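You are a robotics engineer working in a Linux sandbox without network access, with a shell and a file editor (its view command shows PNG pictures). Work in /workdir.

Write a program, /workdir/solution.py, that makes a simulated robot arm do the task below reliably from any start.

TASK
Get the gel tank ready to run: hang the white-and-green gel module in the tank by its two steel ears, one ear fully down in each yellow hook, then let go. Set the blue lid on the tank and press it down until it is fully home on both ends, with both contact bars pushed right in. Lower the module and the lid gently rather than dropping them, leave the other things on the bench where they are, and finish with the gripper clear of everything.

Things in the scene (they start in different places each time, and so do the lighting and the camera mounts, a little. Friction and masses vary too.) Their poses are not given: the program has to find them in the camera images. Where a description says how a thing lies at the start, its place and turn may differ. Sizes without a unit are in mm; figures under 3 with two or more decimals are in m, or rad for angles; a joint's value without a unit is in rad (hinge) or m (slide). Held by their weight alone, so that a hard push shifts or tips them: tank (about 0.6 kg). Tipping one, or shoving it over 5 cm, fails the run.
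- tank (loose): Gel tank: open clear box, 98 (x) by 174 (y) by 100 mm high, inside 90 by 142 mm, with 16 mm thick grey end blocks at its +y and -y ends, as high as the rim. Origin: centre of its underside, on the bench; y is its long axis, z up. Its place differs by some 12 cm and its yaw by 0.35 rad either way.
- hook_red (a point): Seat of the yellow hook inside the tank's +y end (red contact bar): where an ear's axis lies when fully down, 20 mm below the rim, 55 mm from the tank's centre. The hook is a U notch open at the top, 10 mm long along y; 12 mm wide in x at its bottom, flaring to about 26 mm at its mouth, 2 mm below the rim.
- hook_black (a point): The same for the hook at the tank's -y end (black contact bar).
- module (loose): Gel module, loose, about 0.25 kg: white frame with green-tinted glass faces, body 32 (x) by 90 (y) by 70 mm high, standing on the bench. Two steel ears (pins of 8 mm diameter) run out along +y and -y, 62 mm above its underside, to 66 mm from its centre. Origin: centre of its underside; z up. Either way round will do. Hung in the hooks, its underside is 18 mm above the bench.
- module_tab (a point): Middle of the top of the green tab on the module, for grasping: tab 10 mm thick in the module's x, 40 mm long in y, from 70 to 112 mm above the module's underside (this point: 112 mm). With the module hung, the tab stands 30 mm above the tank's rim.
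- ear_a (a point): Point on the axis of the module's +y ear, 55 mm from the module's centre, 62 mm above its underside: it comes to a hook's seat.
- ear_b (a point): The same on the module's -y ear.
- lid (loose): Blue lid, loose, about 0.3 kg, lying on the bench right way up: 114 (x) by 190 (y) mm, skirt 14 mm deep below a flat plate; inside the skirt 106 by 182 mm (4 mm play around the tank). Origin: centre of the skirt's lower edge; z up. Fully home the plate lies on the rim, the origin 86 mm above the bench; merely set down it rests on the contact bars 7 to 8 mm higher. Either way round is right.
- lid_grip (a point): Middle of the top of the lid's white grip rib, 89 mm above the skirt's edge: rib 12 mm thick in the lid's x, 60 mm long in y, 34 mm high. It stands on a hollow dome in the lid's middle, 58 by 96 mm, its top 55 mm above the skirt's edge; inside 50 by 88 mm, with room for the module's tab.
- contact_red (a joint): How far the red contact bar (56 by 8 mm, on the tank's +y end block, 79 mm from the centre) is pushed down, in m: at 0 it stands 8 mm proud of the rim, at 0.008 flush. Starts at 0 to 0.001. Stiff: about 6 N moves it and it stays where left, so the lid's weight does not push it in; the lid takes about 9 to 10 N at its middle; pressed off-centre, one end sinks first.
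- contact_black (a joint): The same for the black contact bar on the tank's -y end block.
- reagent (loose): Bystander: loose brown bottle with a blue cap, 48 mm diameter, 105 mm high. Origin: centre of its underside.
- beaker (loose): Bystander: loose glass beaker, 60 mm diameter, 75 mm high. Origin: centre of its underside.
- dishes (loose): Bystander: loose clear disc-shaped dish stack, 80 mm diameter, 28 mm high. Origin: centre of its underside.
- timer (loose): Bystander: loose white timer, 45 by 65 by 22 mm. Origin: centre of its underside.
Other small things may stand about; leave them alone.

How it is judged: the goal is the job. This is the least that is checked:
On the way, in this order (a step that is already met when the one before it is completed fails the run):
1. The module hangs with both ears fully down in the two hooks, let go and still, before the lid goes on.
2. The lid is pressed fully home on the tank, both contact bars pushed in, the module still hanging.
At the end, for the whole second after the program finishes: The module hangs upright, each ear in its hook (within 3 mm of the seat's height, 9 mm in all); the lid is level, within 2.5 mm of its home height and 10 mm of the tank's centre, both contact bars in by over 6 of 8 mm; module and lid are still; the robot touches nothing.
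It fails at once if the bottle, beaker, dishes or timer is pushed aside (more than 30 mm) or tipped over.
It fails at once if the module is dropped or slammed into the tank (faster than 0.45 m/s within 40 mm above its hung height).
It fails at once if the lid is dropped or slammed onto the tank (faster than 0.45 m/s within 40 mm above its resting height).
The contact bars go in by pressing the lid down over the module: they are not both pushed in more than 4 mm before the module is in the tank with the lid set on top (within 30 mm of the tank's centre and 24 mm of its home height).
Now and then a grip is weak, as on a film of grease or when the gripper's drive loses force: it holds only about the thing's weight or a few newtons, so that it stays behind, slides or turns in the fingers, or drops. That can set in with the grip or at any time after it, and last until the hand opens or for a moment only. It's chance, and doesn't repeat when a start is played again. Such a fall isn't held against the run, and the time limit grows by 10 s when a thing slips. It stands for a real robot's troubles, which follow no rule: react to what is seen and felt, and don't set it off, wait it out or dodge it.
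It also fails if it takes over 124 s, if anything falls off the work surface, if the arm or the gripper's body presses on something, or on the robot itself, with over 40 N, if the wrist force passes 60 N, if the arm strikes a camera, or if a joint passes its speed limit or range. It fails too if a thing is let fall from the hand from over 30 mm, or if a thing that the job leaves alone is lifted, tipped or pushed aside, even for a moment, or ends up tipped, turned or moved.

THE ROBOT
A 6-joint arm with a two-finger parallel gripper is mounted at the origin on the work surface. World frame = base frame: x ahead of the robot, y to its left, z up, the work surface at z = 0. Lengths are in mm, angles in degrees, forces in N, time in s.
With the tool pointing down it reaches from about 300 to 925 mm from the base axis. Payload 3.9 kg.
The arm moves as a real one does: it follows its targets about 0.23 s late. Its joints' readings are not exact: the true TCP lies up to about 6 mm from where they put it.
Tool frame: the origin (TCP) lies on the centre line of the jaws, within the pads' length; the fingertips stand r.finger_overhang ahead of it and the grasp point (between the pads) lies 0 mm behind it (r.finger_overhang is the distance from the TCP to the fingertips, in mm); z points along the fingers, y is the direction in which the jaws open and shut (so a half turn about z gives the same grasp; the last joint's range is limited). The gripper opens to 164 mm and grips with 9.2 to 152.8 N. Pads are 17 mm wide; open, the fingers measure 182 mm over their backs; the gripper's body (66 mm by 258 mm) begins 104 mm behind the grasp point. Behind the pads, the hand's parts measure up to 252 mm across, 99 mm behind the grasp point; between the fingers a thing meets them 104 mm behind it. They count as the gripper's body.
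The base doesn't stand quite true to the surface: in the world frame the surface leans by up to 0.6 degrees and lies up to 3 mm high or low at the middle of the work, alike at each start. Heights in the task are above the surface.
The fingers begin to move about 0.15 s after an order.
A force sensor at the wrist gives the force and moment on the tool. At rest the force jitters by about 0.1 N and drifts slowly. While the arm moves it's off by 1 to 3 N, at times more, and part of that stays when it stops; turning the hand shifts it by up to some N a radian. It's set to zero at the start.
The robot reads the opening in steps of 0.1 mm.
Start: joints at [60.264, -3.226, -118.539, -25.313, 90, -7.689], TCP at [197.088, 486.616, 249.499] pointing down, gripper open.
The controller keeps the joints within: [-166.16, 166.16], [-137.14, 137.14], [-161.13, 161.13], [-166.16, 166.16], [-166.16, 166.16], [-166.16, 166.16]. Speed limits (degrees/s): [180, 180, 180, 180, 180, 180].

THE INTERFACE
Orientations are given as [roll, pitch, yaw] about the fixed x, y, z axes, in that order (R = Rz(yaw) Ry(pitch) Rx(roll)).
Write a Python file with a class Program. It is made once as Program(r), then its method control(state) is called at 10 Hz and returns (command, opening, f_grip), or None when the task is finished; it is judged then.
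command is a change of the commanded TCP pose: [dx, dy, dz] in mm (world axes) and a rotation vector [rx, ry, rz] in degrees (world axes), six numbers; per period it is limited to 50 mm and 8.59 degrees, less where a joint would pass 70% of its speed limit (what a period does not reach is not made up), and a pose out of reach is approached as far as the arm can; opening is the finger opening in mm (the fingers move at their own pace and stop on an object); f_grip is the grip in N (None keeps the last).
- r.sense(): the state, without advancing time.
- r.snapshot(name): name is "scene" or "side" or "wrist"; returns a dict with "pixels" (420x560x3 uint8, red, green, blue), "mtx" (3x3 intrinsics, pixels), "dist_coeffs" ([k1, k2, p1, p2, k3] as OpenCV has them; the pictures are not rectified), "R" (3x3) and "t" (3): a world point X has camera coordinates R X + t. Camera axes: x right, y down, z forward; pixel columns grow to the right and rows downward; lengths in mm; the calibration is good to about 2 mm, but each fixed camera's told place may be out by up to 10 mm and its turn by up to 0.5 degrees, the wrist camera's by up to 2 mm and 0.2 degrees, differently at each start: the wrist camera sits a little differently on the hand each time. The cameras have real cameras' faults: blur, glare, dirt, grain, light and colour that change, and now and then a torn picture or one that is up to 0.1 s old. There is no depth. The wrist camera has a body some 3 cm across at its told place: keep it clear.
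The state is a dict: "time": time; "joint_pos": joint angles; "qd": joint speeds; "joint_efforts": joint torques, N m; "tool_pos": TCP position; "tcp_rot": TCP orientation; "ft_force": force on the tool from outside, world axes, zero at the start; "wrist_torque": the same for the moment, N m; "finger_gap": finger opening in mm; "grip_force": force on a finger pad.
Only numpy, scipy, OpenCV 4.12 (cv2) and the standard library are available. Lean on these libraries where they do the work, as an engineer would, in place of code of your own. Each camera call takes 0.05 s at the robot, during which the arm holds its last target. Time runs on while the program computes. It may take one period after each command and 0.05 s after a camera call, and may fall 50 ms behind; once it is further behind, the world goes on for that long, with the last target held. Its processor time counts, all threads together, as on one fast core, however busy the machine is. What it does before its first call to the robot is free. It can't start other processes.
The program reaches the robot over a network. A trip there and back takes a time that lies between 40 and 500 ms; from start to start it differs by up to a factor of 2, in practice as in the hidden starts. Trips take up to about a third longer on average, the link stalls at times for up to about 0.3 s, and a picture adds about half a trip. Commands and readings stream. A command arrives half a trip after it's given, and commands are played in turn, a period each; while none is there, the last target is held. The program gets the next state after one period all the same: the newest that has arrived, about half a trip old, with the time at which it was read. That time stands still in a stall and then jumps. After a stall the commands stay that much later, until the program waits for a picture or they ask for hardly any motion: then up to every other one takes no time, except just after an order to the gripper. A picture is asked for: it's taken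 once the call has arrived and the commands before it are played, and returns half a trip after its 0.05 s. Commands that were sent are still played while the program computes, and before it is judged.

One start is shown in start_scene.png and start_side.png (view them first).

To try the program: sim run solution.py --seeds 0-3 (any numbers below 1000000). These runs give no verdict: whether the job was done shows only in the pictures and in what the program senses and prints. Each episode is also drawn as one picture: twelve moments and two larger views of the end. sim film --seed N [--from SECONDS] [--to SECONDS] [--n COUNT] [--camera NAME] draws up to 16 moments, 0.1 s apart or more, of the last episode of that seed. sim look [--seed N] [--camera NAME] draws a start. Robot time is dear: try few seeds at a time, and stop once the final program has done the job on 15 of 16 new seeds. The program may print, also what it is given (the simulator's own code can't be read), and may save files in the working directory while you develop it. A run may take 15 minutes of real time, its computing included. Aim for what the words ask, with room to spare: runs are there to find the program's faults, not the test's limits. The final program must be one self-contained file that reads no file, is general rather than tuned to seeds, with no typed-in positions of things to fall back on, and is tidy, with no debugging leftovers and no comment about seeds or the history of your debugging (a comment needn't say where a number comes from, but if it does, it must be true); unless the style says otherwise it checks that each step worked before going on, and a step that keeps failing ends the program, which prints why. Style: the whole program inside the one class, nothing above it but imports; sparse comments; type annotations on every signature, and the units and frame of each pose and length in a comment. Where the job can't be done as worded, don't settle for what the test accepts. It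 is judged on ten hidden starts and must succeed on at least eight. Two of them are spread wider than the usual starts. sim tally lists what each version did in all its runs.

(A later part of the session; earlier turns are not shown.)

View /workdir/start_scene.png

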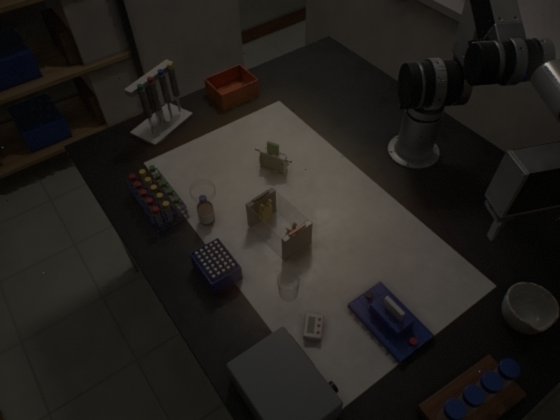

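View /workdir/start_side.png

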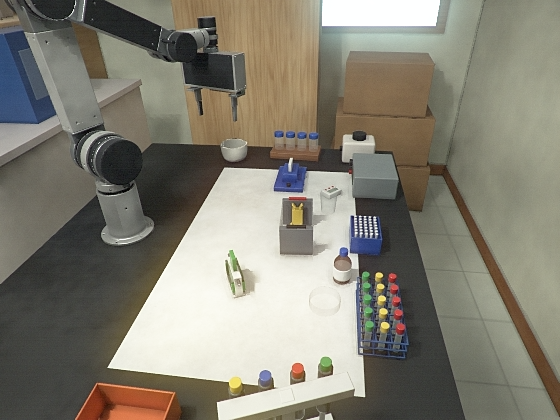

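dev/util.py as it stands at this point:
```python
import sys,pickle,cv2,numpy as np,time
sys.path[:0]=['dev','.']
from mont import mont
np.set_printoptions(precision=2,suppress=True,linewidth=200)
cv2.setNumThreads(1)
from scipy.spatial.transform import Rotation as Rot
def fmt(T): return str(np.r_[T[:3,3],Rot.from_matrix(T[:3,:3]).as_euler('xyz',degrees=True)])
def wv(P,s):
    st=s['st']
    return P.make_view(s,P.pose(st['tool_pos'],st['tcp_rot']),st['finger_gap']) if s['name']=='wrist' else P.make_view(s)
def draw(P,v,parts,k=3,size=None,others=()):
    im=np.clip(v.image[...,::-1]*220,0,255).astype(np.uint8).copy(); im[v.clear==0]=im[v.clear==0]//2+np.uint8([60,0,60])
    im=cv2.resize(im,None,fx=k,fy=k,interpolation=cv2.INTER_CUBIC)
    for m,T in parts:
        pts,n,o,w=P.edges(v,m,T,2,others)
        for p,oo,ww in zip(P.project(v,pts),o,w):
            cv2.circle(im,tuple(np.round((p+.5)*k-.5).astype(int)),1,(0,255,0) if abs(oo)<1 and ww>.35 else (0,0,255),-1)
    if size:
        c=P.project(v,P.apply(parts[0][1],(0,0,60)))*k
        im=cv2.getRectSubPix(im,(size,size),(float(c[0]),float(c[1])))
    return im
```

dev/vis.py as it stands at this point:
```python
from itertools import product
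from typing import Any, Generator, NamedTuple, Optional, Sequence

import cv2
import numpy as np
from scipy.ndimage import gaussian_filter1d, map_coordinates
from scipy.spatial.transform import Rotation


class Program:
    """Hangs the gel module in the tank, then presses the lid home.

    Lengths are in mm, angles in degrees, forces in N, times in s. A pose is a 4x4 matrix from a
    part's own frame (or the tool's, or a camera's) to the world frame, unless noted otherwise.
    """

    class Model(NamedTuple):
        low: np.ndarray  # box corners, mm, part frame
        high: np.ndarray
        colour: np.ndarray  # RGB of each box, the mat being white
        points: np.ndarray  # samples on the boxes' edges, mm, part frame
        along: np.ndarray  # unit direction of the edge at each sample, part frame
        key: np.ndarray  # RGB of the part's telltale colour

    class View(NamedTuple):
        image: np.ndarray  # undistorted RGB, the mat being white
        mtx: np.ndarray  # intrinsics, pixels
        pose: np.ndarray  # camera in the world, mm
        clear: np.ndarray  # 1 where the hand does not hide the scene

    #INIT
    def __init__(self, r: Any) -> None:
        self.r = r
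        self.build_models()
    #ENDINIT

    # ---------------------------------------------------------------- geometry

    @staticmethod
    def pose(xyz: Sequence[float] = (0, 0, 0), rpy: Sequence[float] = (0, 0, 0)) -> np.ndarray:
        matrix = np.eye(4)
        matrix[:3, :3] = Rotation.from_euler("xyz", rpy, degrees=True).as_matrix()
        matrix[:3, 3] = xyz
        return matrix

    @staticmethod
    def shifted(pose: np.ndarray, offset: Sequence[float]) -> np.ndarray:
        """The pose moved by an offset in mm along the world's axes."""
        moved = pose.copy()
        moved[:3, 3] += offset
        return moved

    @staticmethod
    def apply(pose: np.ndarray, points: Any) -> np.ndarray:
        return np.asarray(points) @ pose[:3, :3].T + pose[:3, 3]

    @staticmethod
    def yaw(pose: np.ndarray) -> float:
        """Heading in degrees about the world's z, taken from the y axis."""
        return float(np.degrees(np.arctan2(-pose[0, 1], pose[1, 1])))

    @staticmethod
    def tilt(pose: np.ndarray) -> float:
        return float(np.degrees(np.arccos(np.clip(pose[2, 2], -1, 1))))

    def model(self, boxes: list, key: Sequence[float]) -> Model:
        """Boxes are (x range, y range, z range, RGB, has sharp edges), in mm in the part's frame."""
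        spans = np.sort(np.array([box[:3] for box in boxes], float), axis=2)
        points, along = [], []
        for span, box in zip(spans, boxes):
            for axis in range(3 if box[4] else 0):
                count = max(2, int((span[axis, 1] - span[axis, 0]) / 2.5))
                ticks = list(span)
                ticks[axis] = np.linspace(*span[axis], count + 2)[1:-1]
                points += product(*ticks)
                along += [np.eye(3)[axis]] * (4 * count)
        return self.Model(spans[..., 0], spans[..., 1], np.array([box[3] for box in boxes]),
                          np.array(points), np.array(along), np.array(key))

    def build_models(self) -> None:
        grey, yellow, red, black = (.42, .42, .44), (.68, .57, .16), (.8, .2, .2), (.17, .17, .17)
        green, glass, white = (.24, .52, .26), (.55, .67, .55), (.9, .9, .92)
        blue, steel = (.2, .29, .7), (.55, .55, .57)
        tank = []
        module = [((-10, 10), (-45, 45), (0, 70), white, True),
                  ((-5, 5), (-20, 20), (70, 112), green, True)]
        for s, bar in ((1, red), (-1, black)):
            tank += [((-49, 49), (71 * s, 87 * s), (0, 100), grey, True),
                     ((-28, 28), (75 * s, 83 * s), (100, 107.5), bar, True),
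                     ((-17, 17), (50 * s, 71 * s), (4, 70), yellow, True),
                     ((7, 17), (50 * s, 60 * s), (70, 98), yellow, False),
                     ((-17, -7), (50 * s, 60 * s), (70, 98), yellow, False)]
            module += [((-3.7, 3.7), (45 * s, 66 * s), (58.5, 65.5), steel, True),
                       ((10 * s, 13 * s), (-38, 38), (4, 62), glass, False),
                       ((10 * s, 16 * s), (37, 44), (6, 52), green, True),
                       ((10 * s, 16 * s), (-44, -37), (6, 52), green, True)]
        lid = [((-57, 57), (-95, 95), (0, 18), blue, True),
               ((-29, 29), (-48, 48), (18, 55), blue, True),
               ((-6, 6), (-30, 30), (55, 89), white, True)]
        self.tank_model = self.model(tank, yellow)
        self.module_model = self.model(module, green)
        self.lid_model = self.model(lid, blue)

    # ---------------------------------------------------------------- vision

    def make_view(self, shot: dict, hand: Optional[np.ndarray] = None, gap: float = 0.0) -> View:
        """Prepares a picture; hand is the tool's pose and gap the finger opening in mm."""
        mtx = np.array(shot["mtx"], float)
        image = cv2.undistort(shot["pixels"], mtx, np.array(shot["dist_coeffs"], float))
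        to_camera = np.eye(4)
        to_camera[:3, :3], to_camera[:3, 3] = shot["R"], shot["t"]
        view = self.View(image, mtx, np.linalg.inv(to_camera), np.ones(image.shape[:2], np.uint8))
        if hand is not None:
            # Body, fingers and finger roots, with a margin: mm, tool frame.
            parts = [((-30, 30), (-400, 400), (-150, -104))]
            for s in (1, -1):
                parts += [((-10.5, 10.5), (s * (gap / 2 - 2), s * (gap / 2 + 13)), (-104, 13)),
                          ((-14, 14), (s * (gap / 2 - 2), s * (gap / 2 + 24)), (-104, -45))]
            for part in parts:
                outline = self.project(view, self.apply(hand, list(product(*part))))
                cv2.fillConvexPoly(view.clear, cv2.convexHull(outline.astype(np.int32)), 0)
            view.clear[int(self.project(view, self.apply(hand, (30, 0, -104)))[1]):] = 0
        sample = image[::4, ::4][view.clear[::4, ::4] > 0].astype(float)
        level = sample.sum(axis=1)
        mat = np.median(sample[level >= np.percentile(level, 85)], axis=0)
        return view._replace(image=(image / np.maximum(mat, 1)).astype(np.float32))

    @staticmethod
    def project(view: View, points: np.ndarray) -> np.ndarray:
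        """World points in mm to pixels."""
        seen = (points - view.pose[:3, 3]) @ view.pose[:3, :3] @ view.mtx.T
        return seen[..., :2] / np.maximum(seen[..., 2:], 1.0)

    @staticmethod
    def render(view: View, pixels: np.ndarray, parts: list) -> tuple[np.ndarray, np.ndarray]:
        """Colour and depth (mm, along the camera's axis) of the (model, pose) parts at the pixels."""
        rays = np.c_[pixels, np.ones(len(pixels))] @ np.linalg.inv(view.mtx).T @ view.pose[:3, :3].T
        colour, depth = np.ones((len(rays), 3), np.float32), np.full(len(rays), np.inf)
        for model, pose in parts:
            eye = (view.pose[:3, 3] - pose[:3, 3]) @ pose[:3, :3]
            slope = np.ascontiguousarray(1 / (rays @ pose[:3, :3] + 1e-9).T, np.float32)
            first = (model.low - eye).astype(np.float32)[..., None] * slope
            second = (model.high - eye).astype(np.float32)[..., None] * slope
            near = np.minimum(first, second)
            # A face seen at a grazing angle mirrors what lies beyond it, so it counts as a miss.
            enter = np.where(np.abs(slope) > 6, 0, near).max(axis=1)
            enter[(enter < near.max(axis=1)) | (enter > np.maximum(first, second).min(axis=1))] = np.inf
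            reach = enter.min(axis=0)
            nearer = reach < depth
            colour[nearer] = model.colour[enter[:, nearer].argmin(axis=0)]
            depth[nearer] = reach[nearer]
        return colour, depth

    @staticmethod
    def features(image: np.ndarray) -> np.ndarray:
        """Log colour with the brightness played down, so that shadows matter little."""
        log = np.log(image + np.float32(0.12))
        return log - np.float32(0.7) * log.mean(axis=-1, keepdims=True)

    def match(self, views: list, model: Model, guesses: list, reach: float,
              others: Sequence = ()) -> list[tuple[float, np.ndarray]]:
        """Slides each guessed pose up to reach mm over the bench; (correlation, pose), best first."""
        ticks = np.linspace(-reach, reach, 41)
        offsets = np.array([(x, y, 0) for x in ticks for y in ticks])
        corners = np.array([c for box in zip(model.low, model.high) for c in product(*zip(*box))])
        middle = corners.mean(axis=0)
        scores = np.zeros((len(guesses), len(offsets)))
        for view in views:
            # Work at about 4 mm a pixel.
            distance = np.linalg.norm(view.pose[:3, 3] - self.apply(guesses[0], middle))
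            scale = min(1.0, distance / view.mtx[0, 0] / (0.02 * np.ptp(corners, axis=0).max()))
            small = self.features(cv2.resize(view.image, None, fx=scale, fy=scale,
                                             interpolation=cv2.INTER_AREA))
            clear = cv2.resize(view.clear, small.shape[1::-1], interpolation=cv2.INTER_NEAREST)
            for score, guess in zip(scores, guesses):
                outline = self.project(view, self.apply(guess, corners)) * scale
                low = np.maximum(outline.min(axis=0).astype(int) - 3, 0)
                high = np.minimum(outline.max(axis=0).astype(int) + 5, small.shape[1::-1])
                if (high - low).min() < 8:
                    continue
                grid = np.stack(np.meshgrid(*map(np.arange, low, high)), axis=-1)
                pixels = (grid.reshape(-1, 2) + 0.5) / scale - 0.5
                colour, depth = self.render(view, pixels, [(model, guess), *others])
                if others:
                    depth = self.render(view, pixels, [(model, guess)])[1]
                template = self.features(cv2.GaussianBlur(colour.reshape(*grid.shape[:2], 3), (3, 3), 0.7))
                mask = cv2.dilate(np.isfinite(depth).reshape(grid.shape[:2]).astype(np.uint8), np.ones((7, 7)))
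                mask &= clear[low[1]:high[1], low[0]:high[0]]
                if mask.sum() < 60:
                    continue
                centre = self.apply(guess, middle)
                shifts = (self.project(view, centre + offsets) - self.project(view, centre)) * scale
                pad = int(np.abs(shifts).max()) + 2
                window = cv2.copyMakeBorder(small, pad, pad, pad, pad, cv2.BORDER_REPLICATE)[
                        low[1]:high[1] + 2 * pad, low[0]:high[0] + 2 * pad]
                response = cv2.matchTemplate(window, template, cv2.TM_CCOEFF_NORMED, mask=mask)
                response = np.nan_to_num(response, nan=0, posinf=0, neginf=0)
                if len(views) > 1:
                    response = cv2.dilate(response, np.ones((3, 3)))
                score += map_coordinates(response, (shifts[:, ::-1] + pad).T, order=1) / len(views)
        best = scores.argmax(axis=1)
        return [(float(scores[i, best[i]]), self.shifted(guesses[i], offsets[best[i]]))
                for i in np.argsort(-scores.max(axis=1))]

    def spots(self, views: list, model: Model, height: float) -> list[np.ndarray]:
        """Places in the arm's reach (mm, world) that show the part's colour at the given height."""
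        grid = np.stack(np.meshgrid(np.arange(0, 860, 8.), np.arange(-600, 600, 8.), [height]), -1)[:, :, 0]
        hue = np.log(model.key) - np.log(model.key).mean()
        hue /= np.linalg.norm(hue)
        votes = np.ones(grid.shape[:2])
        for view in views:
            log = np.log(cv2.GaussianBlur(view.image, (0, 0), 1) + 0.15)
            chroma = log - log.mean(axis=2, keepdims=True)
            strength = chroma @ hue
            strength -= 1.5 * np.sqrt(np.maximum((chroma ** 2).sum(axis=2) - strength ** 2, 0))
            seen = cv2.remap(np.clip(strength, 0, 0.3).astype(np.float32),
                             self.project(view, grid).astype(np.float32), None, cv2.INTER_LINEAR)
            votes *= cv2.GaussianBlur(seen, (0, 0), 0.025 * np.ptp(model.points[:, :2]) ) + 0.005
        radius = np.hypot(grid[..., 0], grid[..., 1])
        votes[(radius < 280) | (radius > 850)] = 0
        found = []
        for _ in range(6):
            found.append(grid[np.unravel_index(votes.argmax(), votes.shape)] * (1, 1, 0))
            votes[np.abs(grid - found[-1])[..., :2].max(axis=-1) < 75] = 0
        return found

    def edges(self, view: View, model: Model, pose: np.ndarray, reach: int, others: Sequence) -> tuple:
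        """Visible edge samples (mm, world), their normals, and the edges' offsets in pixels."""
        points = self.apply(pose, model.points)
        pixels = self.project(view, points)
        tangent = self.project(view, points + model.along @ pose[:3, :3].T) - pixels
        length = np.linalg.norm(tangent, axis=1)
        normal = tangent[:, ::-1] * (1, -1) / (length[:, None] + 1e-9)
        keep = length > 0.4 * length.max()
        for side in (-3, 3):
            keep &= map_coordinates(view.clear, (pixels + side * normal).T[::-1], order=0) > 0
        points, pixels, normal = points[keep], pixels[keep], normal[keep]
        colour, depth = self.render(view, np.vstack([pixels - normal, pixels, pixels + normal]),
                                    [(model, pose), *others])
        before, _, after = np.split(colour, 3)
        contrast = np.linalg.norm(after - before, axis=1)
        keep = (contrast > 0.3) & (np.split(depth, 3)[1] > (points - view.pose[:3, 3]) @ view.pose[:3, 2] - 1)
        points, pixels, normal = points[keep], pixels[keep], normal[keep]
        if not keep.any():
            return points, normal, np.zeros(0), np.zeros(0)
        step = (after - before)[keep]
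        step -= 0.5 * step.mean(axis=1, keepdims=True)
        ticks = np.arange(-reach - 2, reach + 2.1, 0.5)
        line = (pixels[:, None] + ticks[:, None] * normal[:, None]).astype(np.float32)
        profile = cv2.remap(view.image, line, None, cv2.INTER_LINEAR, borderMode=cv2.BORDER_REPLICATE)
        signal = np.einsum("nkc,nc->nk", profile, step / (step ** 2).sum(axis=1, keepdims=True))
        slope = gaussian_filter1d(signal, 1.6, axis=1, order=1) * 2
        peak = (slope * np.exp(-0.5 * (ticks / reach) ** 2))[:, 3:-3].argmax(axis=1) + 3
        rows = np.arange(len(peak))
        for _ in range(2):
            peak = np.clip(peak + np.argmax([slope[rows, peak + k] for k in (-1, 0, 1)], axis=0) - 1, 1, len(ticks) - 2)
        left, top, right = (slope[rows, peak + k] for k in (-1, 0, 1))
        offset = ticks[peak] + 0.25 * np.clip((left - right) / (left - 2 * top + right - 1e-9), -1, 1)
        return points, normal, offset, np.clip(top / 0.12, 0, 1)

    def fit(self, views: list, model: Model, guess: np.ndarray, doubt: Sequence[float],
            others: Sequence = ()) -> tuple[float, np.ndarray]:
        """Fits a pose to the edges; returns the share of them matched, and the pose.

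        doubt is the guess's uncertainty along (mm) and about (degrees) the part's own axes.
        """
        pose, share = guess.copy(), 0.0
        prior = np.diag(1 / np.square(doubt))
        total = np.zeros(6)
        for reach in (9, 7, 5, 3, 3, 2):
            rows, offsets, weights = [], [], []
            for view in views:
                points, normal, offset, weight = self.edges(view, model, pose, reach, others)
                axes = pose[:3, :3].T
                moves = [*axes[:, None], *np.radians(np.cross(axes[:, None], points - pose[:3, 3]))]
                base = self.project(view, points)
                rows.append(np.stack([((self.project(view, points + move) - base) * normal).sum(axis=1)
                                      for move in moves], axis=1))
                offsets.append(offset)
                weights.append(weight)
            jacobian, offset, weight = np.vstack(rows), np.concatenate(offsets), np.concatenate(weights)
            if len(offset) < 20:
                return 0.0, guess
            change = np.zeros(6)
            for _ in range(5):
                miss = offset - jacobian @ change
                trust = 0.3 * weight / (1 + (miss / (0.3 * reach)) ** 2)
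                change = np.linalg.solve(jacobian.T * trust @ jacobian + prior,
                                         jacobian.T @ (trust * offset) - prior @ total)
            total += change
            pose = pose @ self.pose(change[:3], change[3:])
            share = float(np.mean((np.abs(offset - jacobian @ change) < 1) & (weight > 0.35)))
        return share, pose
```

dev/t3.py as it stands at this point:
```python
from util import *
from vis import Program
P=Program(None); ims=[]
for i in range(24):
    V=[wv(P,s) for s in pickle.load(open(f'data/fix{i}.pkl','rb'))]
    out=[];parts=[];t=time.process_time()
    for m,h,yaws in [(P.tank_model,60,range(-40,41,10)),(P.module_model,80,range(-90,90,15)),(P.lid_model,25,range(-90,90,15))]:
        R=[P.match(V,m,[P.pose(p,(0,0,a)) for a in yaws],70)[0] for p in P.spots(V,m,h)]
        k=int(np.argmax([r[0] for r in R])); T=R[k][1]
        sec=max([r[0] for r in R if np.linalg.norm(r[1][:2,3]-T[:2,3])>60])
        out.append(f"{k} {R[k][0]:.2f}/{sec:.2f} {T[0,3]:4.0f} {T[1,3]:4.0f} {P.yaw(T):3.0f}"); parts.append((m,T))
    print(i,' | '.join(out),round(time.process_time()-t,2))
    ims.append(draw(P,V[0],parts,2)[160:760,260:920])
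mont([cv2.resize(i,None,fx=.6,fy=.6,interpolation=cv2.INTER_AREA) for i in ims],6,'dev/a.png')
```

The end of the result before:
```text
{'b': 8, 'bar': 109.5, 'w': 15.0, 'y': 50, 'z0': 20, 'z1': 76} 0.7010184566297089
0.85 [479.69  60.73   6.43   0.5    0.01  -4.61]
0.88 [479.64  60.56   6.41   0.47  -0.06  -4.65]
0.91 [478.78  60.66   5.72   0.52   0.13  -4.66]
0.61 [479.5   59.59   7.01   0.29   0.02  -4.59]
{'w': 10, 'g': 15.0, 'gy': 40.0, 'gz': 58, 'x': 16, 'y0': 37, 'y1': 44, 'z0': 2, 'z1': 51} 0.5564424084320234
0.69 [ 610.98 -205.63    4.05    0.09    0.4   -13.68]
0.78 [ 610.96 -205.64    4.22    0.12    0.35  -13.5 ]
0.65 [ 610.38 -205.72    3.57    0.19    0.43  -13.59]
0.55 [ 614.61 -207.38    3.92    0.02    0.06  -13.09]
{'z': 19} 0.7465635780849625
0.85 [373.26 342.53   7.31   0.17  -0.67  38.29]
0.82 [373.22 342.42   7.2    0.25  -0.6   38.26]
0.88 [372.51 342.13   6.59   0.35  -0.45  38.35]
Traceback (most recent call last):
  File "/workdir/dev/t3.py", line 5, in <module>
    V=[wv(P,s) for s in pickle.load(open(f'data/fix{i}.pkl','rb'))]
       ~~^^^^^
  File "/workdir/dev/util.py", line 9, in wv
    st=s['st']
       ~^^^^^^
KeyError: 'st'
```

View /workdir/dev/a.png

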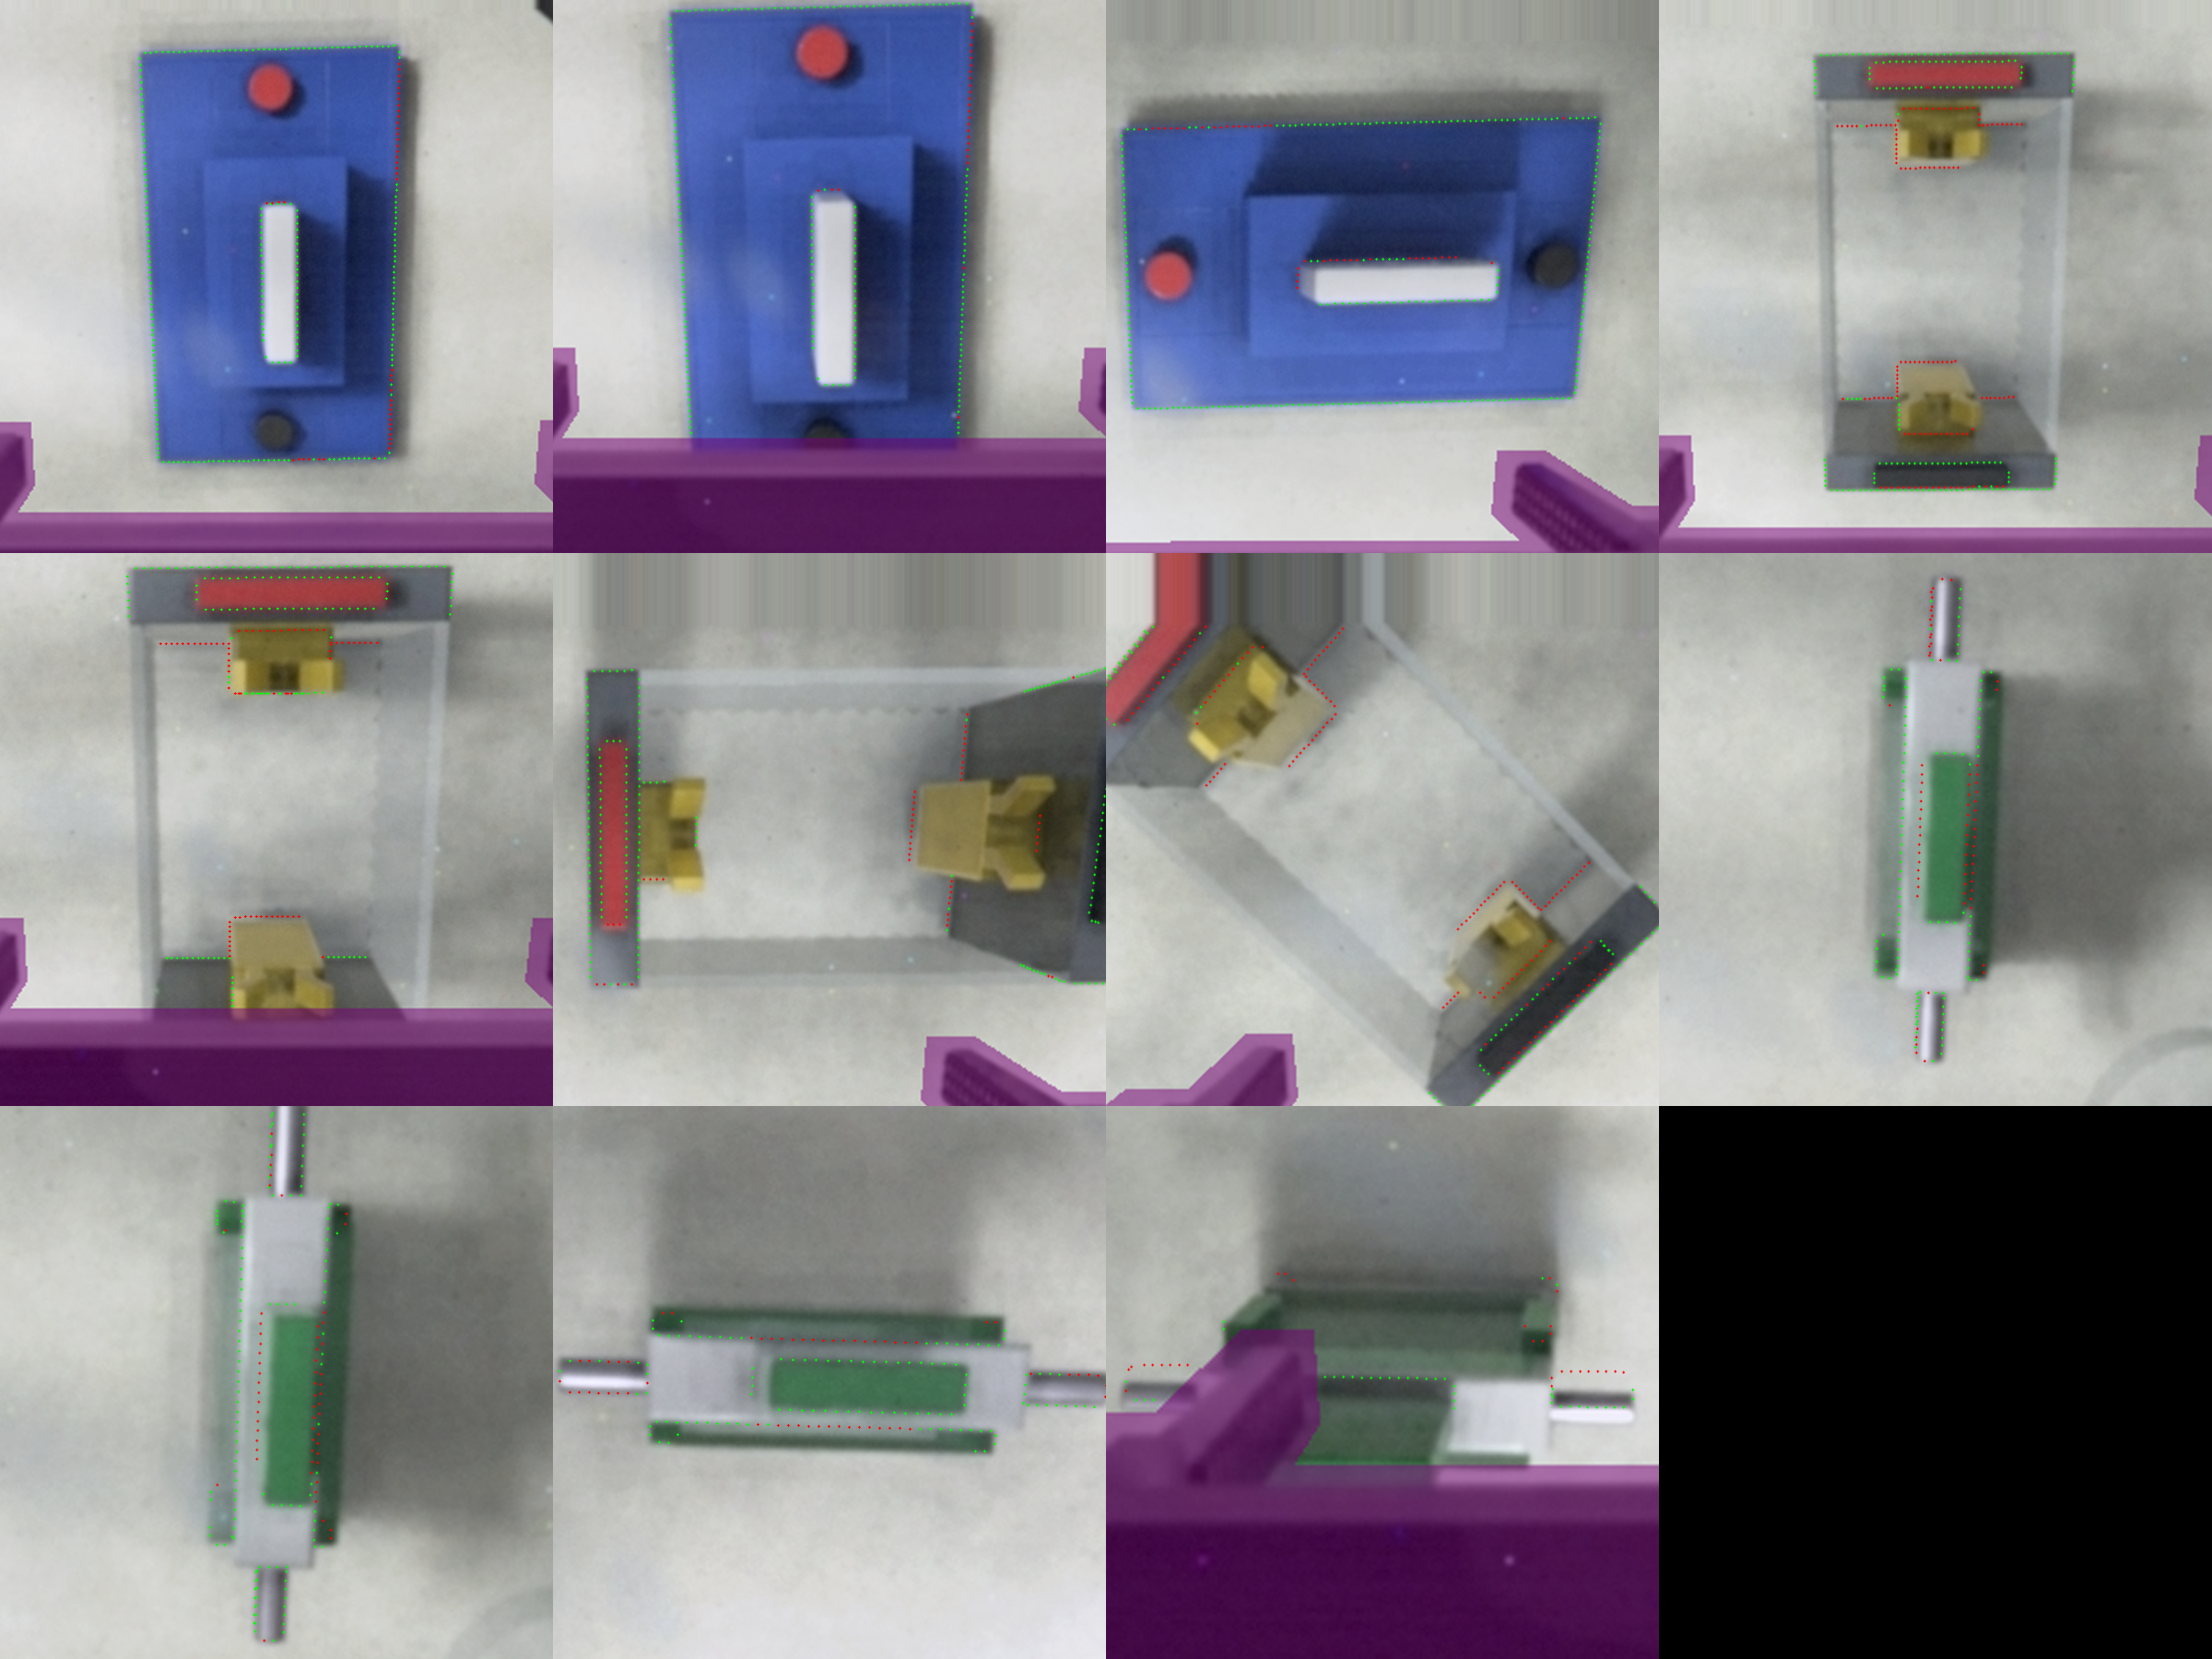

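```bash
cd /workdir; sed -i "s/st=s\['st'\]/st=s.get('st')/" dev/util.py; python3 - <<'E'
s=open('dev/vis.py').read()
for a,b in [("(71 * s, 87 * s), (0, 100)","(71 * s, 87 * s), (5, 100)"),("(100, 107.5)","(100, 108)"),("((-17, 17), (50 * s, 71 * s), (4, 70)","((-15, 15), (50 * s, 71 * s), (20, 74)"),("(70, 98)","(74, 98)"),("(58.5, 65.5)","(59, 65)"),("((10 * s, 13 * s), (-38, 38), (4, 62)","((10 * s, 14.5 * s), (-40, 40), (4, 58)"),("(6, 52)","(4, 51)")]:
    assert a in s; s=s.replace(a,b)
open('dev/vis.py','w').write(s)
E
python3 dev/t3.py
```

View /workdir/dev/a.png

```text
0 3 0.82/0.27  476   15 -20 | 2 0.49/0.21  484  289  15 | 0 0.78/0.36  462 -314 -15 9.68
1 0 0.80/0.24  628   47  20 | 5 0.60/0.24  473  186 -15 | 0 0.81/0.37  537 -312  -0 8.87
2 2 0.76/0.24  609   24 -20 | 0 0.47/0.18  468  414 -15 | 0 0.86/0.39  486 -241 -15 8.82
3 3 0.81/0.27  532   23  -0 | 2 0.53/0.22  556  220 -15 | 0 0.87/0.36  409 -252  15 9.0
4 3 0.75/0.27  545  -81 -20 | 2 0.59/0.19  498  240 -15 | 1 0.66/0.34  544 -394  -0 9.13
5 0 0.81/0.28  528   88 -10 | 0 0.60/0.21  407 -252 -30 | 0 0.71/0.39  408  264 -30 9.12
6 2 0.75/0.29  484   56 -10 | 0 0.59/0.20  616 -208 -15 | 0 0.57/0.37  382  342  30 8.97
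7 3 0.84/0.24  544  112 -10 | 1 0.71/0.23  412  258  30 | 0 0.78/0.36  498 -382 -15 8.25
8 0 0.79/0.26  628   77  10 | 2 0.50/0.19  572 -238 -15 | 0 0.81/0.35  334  276 -15 8.84
9 0 0.82/0.22  640 -108  10 | 0 0.52/0.22  431 -312  15 | 1 0.72/0.39  467  265 -45 9.09
10 1 0.78/0.23  572   15 -10 | 1 0.49/0.20  500  424  30 | 0 0.69/0.37  433 -402 -15 8.75
11 0 0.84/0.20  612   -9 -20 | 2 0.55/0.22  420 -190  -0 | 0 0.80/0.37  481  204 -15 8.96
12 0 0.80/0.23  464  -52 -10 | 0 0.43/0.22  428  348 -15 | 0 0.89/0.41  546 -268  15 8.59
13 3 0.85/0.30  481   47 -10 | 0 0.49/0.20  412  446 -15 | 0 0.85/0.39  401 -228  15 8.58
14 3 0.72/0.22  606  -55  10 | 0 0.47/0.21  560 -246  15 | 0 0.80/0.37  510  359  -0 8.91
15 0 0.81/0.23  520  -89 -20 | 0 0.74/0.22  440 -328 -15 | 0 0.79/0.42  562  239  -0 9.23
16 0 0.61/0.17  576   40 -10 | 1 0.42/0.27  512  447  30 | 1 0.60/0.36  458 -414  -0 8.6
17 0 0.77/0.19  588 -110  -0 | 2 0.47/0.19  468 -330  15 | 0 0.77/0.34  382  238  -0 8.68
18 1 0.79/0.25  489  -12 -20 | 2 0.55/0.21  448 -240 -15 | 0 0.82/0.41  518  352  -0 8.81
19 0 0.82/0.27  529  -81 -20 | 2 0.50/0.23  532 -312  -0 | 0 0.80/0.39  524  335  -0 9.24
20 2 0.72/0.29  497   22  -0 | 1 0.54/0.23  519 -398  30 | 0 0.73/0.32  426  372 -15 8.89
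21 0 0.74/0.22  584  -25 -20 | 3 0.64/0.23  516 -344 -45 | 0 0.68/0.35  446  417  30 8.69
22 3 0.78/0.29  564   44  10 | 0 0.48/0.23  492 -388  30 | 0 0.84/0.38  434  320 -30 8.76
23 0 0.76/0.23  454  126 -20 | 0 0.54/0.20  544  300 -15 | 5 0.87/0.42  558 -236  15 8.46
```

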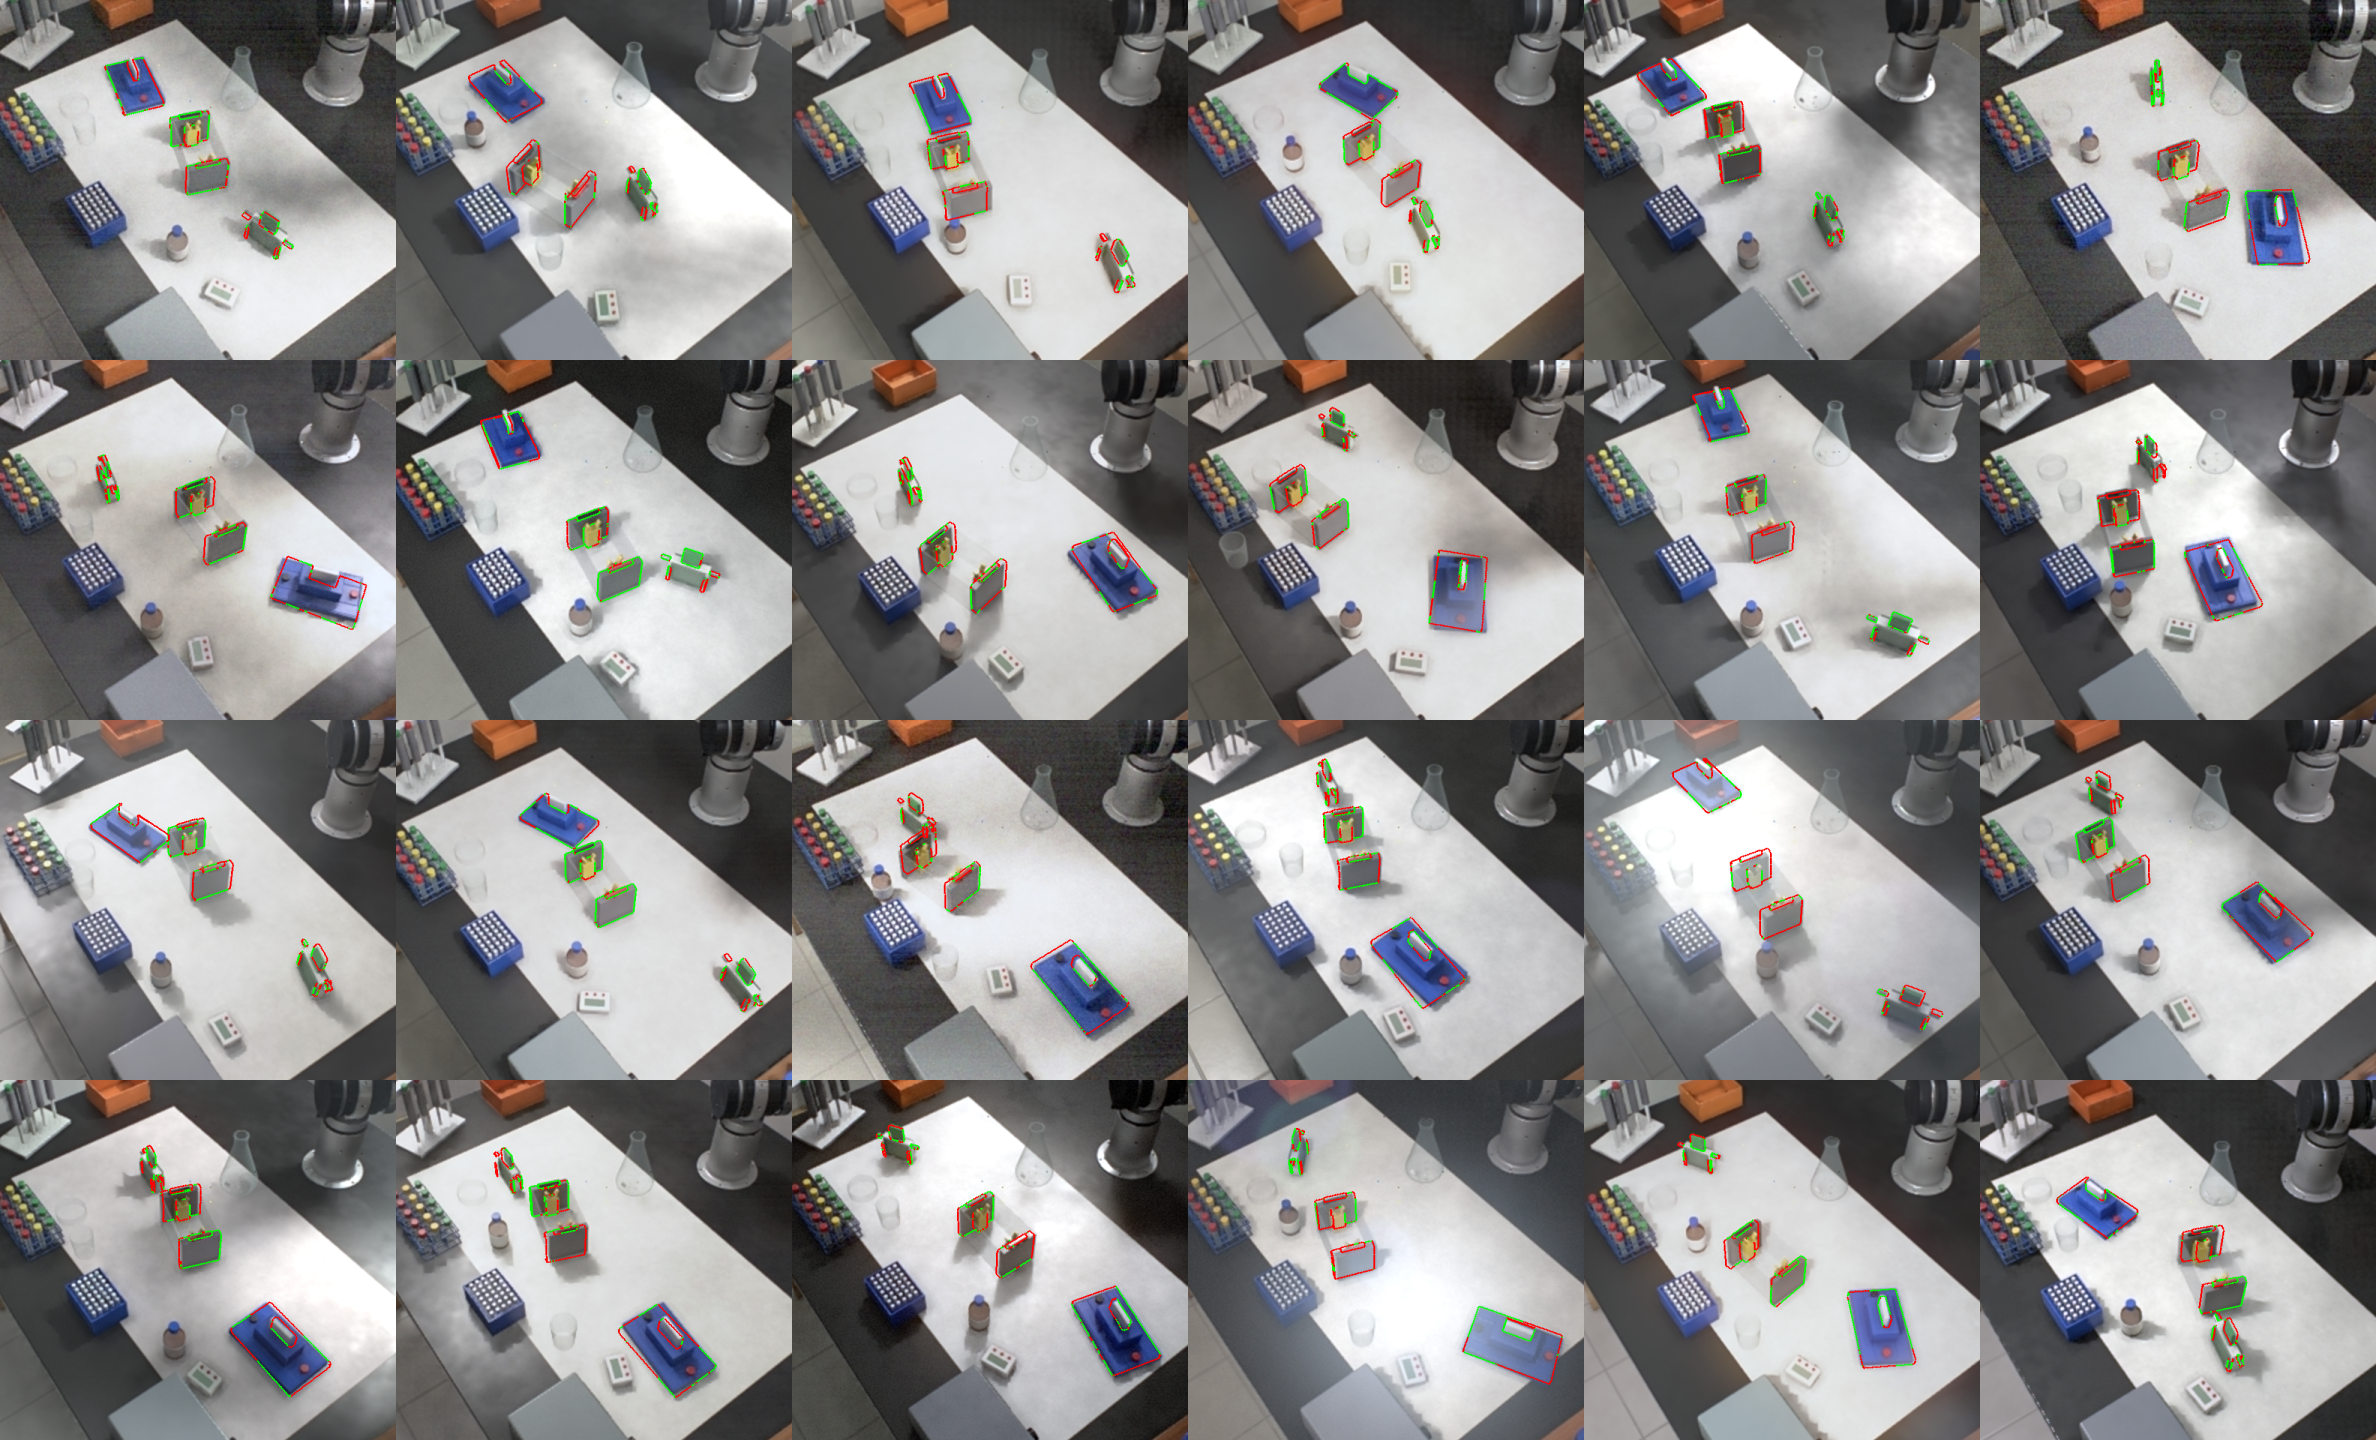

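```bash
cd /workdir; python3 - <<'E'
s=open('dev/vis.py').read()
a=s.index("    def match("); b=s.index("    def spots(")
s=s[:a]+'''    def match(self, views: list, model: Model, guesses: list, reach: float, grain: float,
              others: Sequence = ()) -> list[tuple[float, np.ndarray]]:
        """Slides each guessed pose up to reach mm over the bench; (correlation, pose), best first.

        The pictures are compared at about grain mm a pixel.
        """
        ticks = np.linspace(-reach, reach, 2 * int(reach / grain) + 3)
        offsets = np.array([(x, y, 0) for x in ticks for y in ticks])
        corners = np.array([c for box in zip(model.low, model.high) for c in product(*zip(*box))])
        middle = corners.mean(axis=0)
        scores = np.zeros((len(guesses), len(offsets)))
        for view in views:
            distance = np.linalg.norm(view.pose[:3, 3] - self.apply(guesses[0], middle))
            scale = min(1.0, distance / view.mtx[0, 0] / grain)
            small = self.features(cv2.resize(view.image, None, fx=scale, fy=scale,
                                             interpolation=cv2.INTER_AREA))
            clear = cv2.resize(view.clear, small.shape[1::-1], interpolation=cv2.INTER_NEAREST)
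            for score, guess in zip(scores, guesses):
                outline = self.project(view, self.apply(guess, corners)) * scale
                low = np.maximum(outline.min(axis=0).astype(int) - 2, 0)
                high = np.minimum(outline.max(axis=0).astype(int) + 4, small.shape[1::-1])
                if (high - low).min() < 6:
                    continue
                grid = np.stack(np.meshgrid(*map(np.arange, low, high)), axis=-1)
                pixels = (grid.reshape(-1, 2) + 0.5) / scale - 0.5
                colour, depth = self.render(view, pixels, [(model, guess)])
                mask = cv2.dilate(np.isfinite(depth).reshape(grid.shape[:2]).astype(np.uint8), np.ones((5, 5)))
                mask = (mask & clear[low[1]:high[1], low[0]:high[0]]).astype(np.float32)
                if mask.sum() < 40:
                    continue
                if others:
                    colour = self.render(view, pixels, [(model, guess), *others])[0]
                template = self.features(cv2.GaussianBlur(colour.reshape(*mask.shape, 3), (3, 3), 0.7))
                centre = self.apply(guess, middle)
                shifts = (self.project(view, centre + offsets) - self.project(view, centre)) * scale
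                pad = int(np.abs(shifts).max()) + 2
                window = small.take(np.arange(low[1] - pad, high[1] + pad), 0, mode="clip").take(
                    np.arange(low[0] - pad, high[0] + pad), 1, mode="clip")
                response = cv2.matchTemplate(window, template, cv2.TM_CCOEFF_NORMED, mask=mask)
                response = np.nan_to_num(response, nan=0, posinf=0, neginf=0)
                if len(views) > 1:
                    response = cv2.dilate(response, np.ones((3, 3)))
                score += map_coordinates(response, (shifts[:, ::-1] + pad).T, order=1) / len(views)
        best = scores.argmax(axis=1)
        return [(float(scores[i, best[i]]), self.shifted(guesses[i], offsets[best[i]]))
                for i in np.argsort(-scores.max(axis=1))]

'''+s[b:]
open('dev/vis.py','w').write(s)
E
cat > dev/t3.py <<'E'
from util import *
from vis import Program
import cProfile
P=Program(None); ims=[]
def go(n):
  for i in range(n):
    V=[wv(P,s) for s in pickle.load(open(f'data/fix{i}.pkl','rb'))]
    out=[];parts=[];t=time.process_time()
    for m,h,yaws,gr in [(P.tank_model,60,range(-30,31,20),7),(P.module_model,80,range(-90,90,30),5),(P.lid_model,25,range(-90,90,30),8)]:
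        R=[P.match(V,m,[P.pose(p,(0,0,a)) for a in yaws],70,gr)[0] for p in P.spots(V,m,h)]
        k=int(np.argmax([r[0] for r in R])); T=R[k][1]
        sec=max([r[0] for r in R if np.linalg.norm(r[1][:2,3]-T[:2,3])>60])
        s2,T=P.match(V,m,[T@P.pose(rpy=(0,0,a)) for a in range(-24,25,8)],20,3.5)[0]
        out.append(f"{k} {R[k][0]:.2f}/{sec:.2f} {s2:.2f} {T[0,3]:4.0f} {T[1,3]:4.0f} {P.yaw(T):3.0f}"); parts.append((m,T))
    print(i,' | '.join(out),round(time.process_time()-t,2))
go(24)
cProfile.run('go(1)',sort='tottime')
E
python3 dev/t3.py | head -45
```

```text
0 3 0.72/0.27 0.82  477   17 -18 | 2 0.43/0.24 0.52  486  287  14 | 5 0.72/0.40 0.71  461 -314 -16 3.04
1 0 0.75/0.23 0.81  627   46  18 | 0 0.56/0.22 0.60  471  185  -8 | 0 0.87/0.42 0.82  536 -312   8 2.94
2 2 0.74/0.25 0.80  607   24 -18 | 0 0.49/0.24 0.55  467  415 -22 | 4 0.79/0.46 0.82  486 -240 -14 2.95
3 3 0.80/0.32 0.85  530   22   2 | 2 0.40/0.24 0.55  557  221 -16 | 4 0.83/0.42 0.84  406 -255  22 2.69
4 3 0.76/0.28 0.78  542  -82 -18 | 2 0.47/0.20 0.41  513  227  84 | 1 0.70/0.39 0.67  544 -394  -8 2.22
5 0 0.83/0.28 0.80  525   88 -10 | 0 0.65/0.22 0.59  405 -253 -30 | 0 0.79/0.43 0.66  411  267 -30 2.19
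6 2 0.76/0.31 0.79  485   60  -2 | 0 0.51/0.22 0.46  622 -203 -74 | 0 0.63/0.43 0.55  379  340  38 2.16
7 3 0.85/0.27 0.84  541  110 -10 | 1 0.73/0.26 0.72  411  258  30 | 4 0.70/0.41 0.75  498 -379 -16 2.19
8 0 0.81/0.29 0.79  629   75  10 | 2 0.47/0.21 0.41  579 -233 -82 | 4 0.86/0.40 0.84  334  272  -8 3.02
9 0 0.84/0.23 0.82  640 -109  10 | 0 0.55/0.25 0.62  427 -312  22 | 0 0.73/0.43 0.71  468  265 -38 2.99
10 1 0.80/0.24 0.77  573   15 -10 | 1 0.51/0.21 0.52  497  425  30 | 0 0.67/0.41 0.66  432 -400 -22 3.02
11 0 0.73/0.21 0.84  613   -9 -18 | 2 0.56/0.23 0.57  417 -191  -8 | 0 0.80/0.41 0.75  480  200 -22 2.91
12 0 0.84/0.24 0.79  461  -49 -10 | 0 0.45/0.24 0.47  425  349 -22 | 5 0.78/0.46 0.84  547 -269  14 2.89
13 3 0.86/0.32 0.85  478   46 -10 | 0 0.49/0.23 0.55  415  445  -8 | 1 0.81/0.44 0.80  404 -227  22 2.16
14 0 0.79/0.21 0.73  610  -59  18 | 0 0.43/0.22 0.50  563 -247  14 | 0 0.83/0.42 0.78  512  360  -0 2.09
15 0 0.71/0.26 0.81  520  -90 -18 | 0 0.56/0.24 0.73  440 -328 -16 | 0 0.83/0.47 0.82  557  240   8 2.05
16 2 0.68/0.20 0.59  574   40 -10 | 1 0.47/0.27 0.45  512  445  30 | 1 0.62/0.41 0.57  456 -415   8 2.46
17 0 0.79/0.19 0.78  586 -114  -2 | 2 0.50/0.21 0.46  471 -326   8 | 0 0.80/0.38 0.75  381  237  -8 2.76
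18 1 0.75/0.28 0.81  487  -13 -18 | 2 0.58/0.22 0.62  448 -240  -8 | 0 0.83/0.45 0.80  520  352  -0 2.03
19 0 0.79/0.30 0.85  530  -82 -18 | 2 0.52/0.24 0.61  531 -312  -8 | 0 0.83/0.46 0.80  524  335  -8 2.1
20 2 0.66/0.31 0.72  498   21   2 | 1 0.55/0.23 0.55  520 -399  30 | 4 0.66/0.36 0.70  422  376 -14 2.09
21 0 0.73/0.24 0.76  584  -26 -18 | 3 0.56/0.24 0.63  517 -345 -44 | 0 0.69/0.40 0.67  445  420  30 2.61
22 3 0.83/0.29 0.78  562   40   2 | 0 0.50/0.23 0.52  495 -387  30 | 0 0.86/0.45 0.82  432  320 -30 2.74
23 0 0.79/0.22 0.79  454  125 -18 | 0 0.43/0.22 0.56  543  299 -16 | 0 0.83/0.47 0.83  559 -240   8 1.97
0 3 0.72/0.27 0.82  477   17 -18 | 2 0.43/0.24 0.52  486  287  14 | 5 0.72/0.40 0.71  461 -314 -16 2.15
         56387 function calls in 2.167 seconds

   Ordered by: internal time

   ncalls  tottime  percall  cumtime  percall filename:lineno(function)
      234    1.304    0.006    1.304    0.006 {matchTemplate}
     2487    0.211    0.000    0.211    0.000 {method 'reduce' of 'numpy.ufunc' objects}
       84    0.079    0.001    0.079    0.001 {resize}
      234    0.077    0.000    0.134    0.001 vis.py:134(render)
      276    0.071    0.000    0.180    0.001 vis.py:154(features)
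       21    0.070    0.003    1.960    0.093 vis.py:160(match)
        3    0.057    0.019    0.175    0.058 vis.py:207(spots)
      708    0.026    0.000    0.026    0.000 vis.py:128(project)
      246    0.020    0.000    0.020    0.000 {GaussianBlur}
      468    0.013    0.000    0.013    0.000 {dilate}
      308    0.013    0.000    0.150    0.000 _methods.py:117(_mean)
      470    0.012    0.000    0.012    0.000 {method 'take' of 'numpy.ndarray' objects}
      234    0.012    0.000    0.028    0.000 _type_check_impl.py:373(nan_to_num)
      477    0.012    0.000    0.015    0.000 _stride_tricks_impl.py:340(_broadcast_to)
      234    0.012    0.000    0.014    0.000 _index_tricks_impl.py:344(__getitem__)
Traceback (most recent call last):
  File "/workdir/dev/t3.py", line 17, in <module>
    cProfile.run('go(1)',sort='tottime')
    ~~~~~~~~~~~~^^^^^^^^^^^^^^^^^^^^^^^^
BrokenPipeError: [Errno 32] Broken pipe
```

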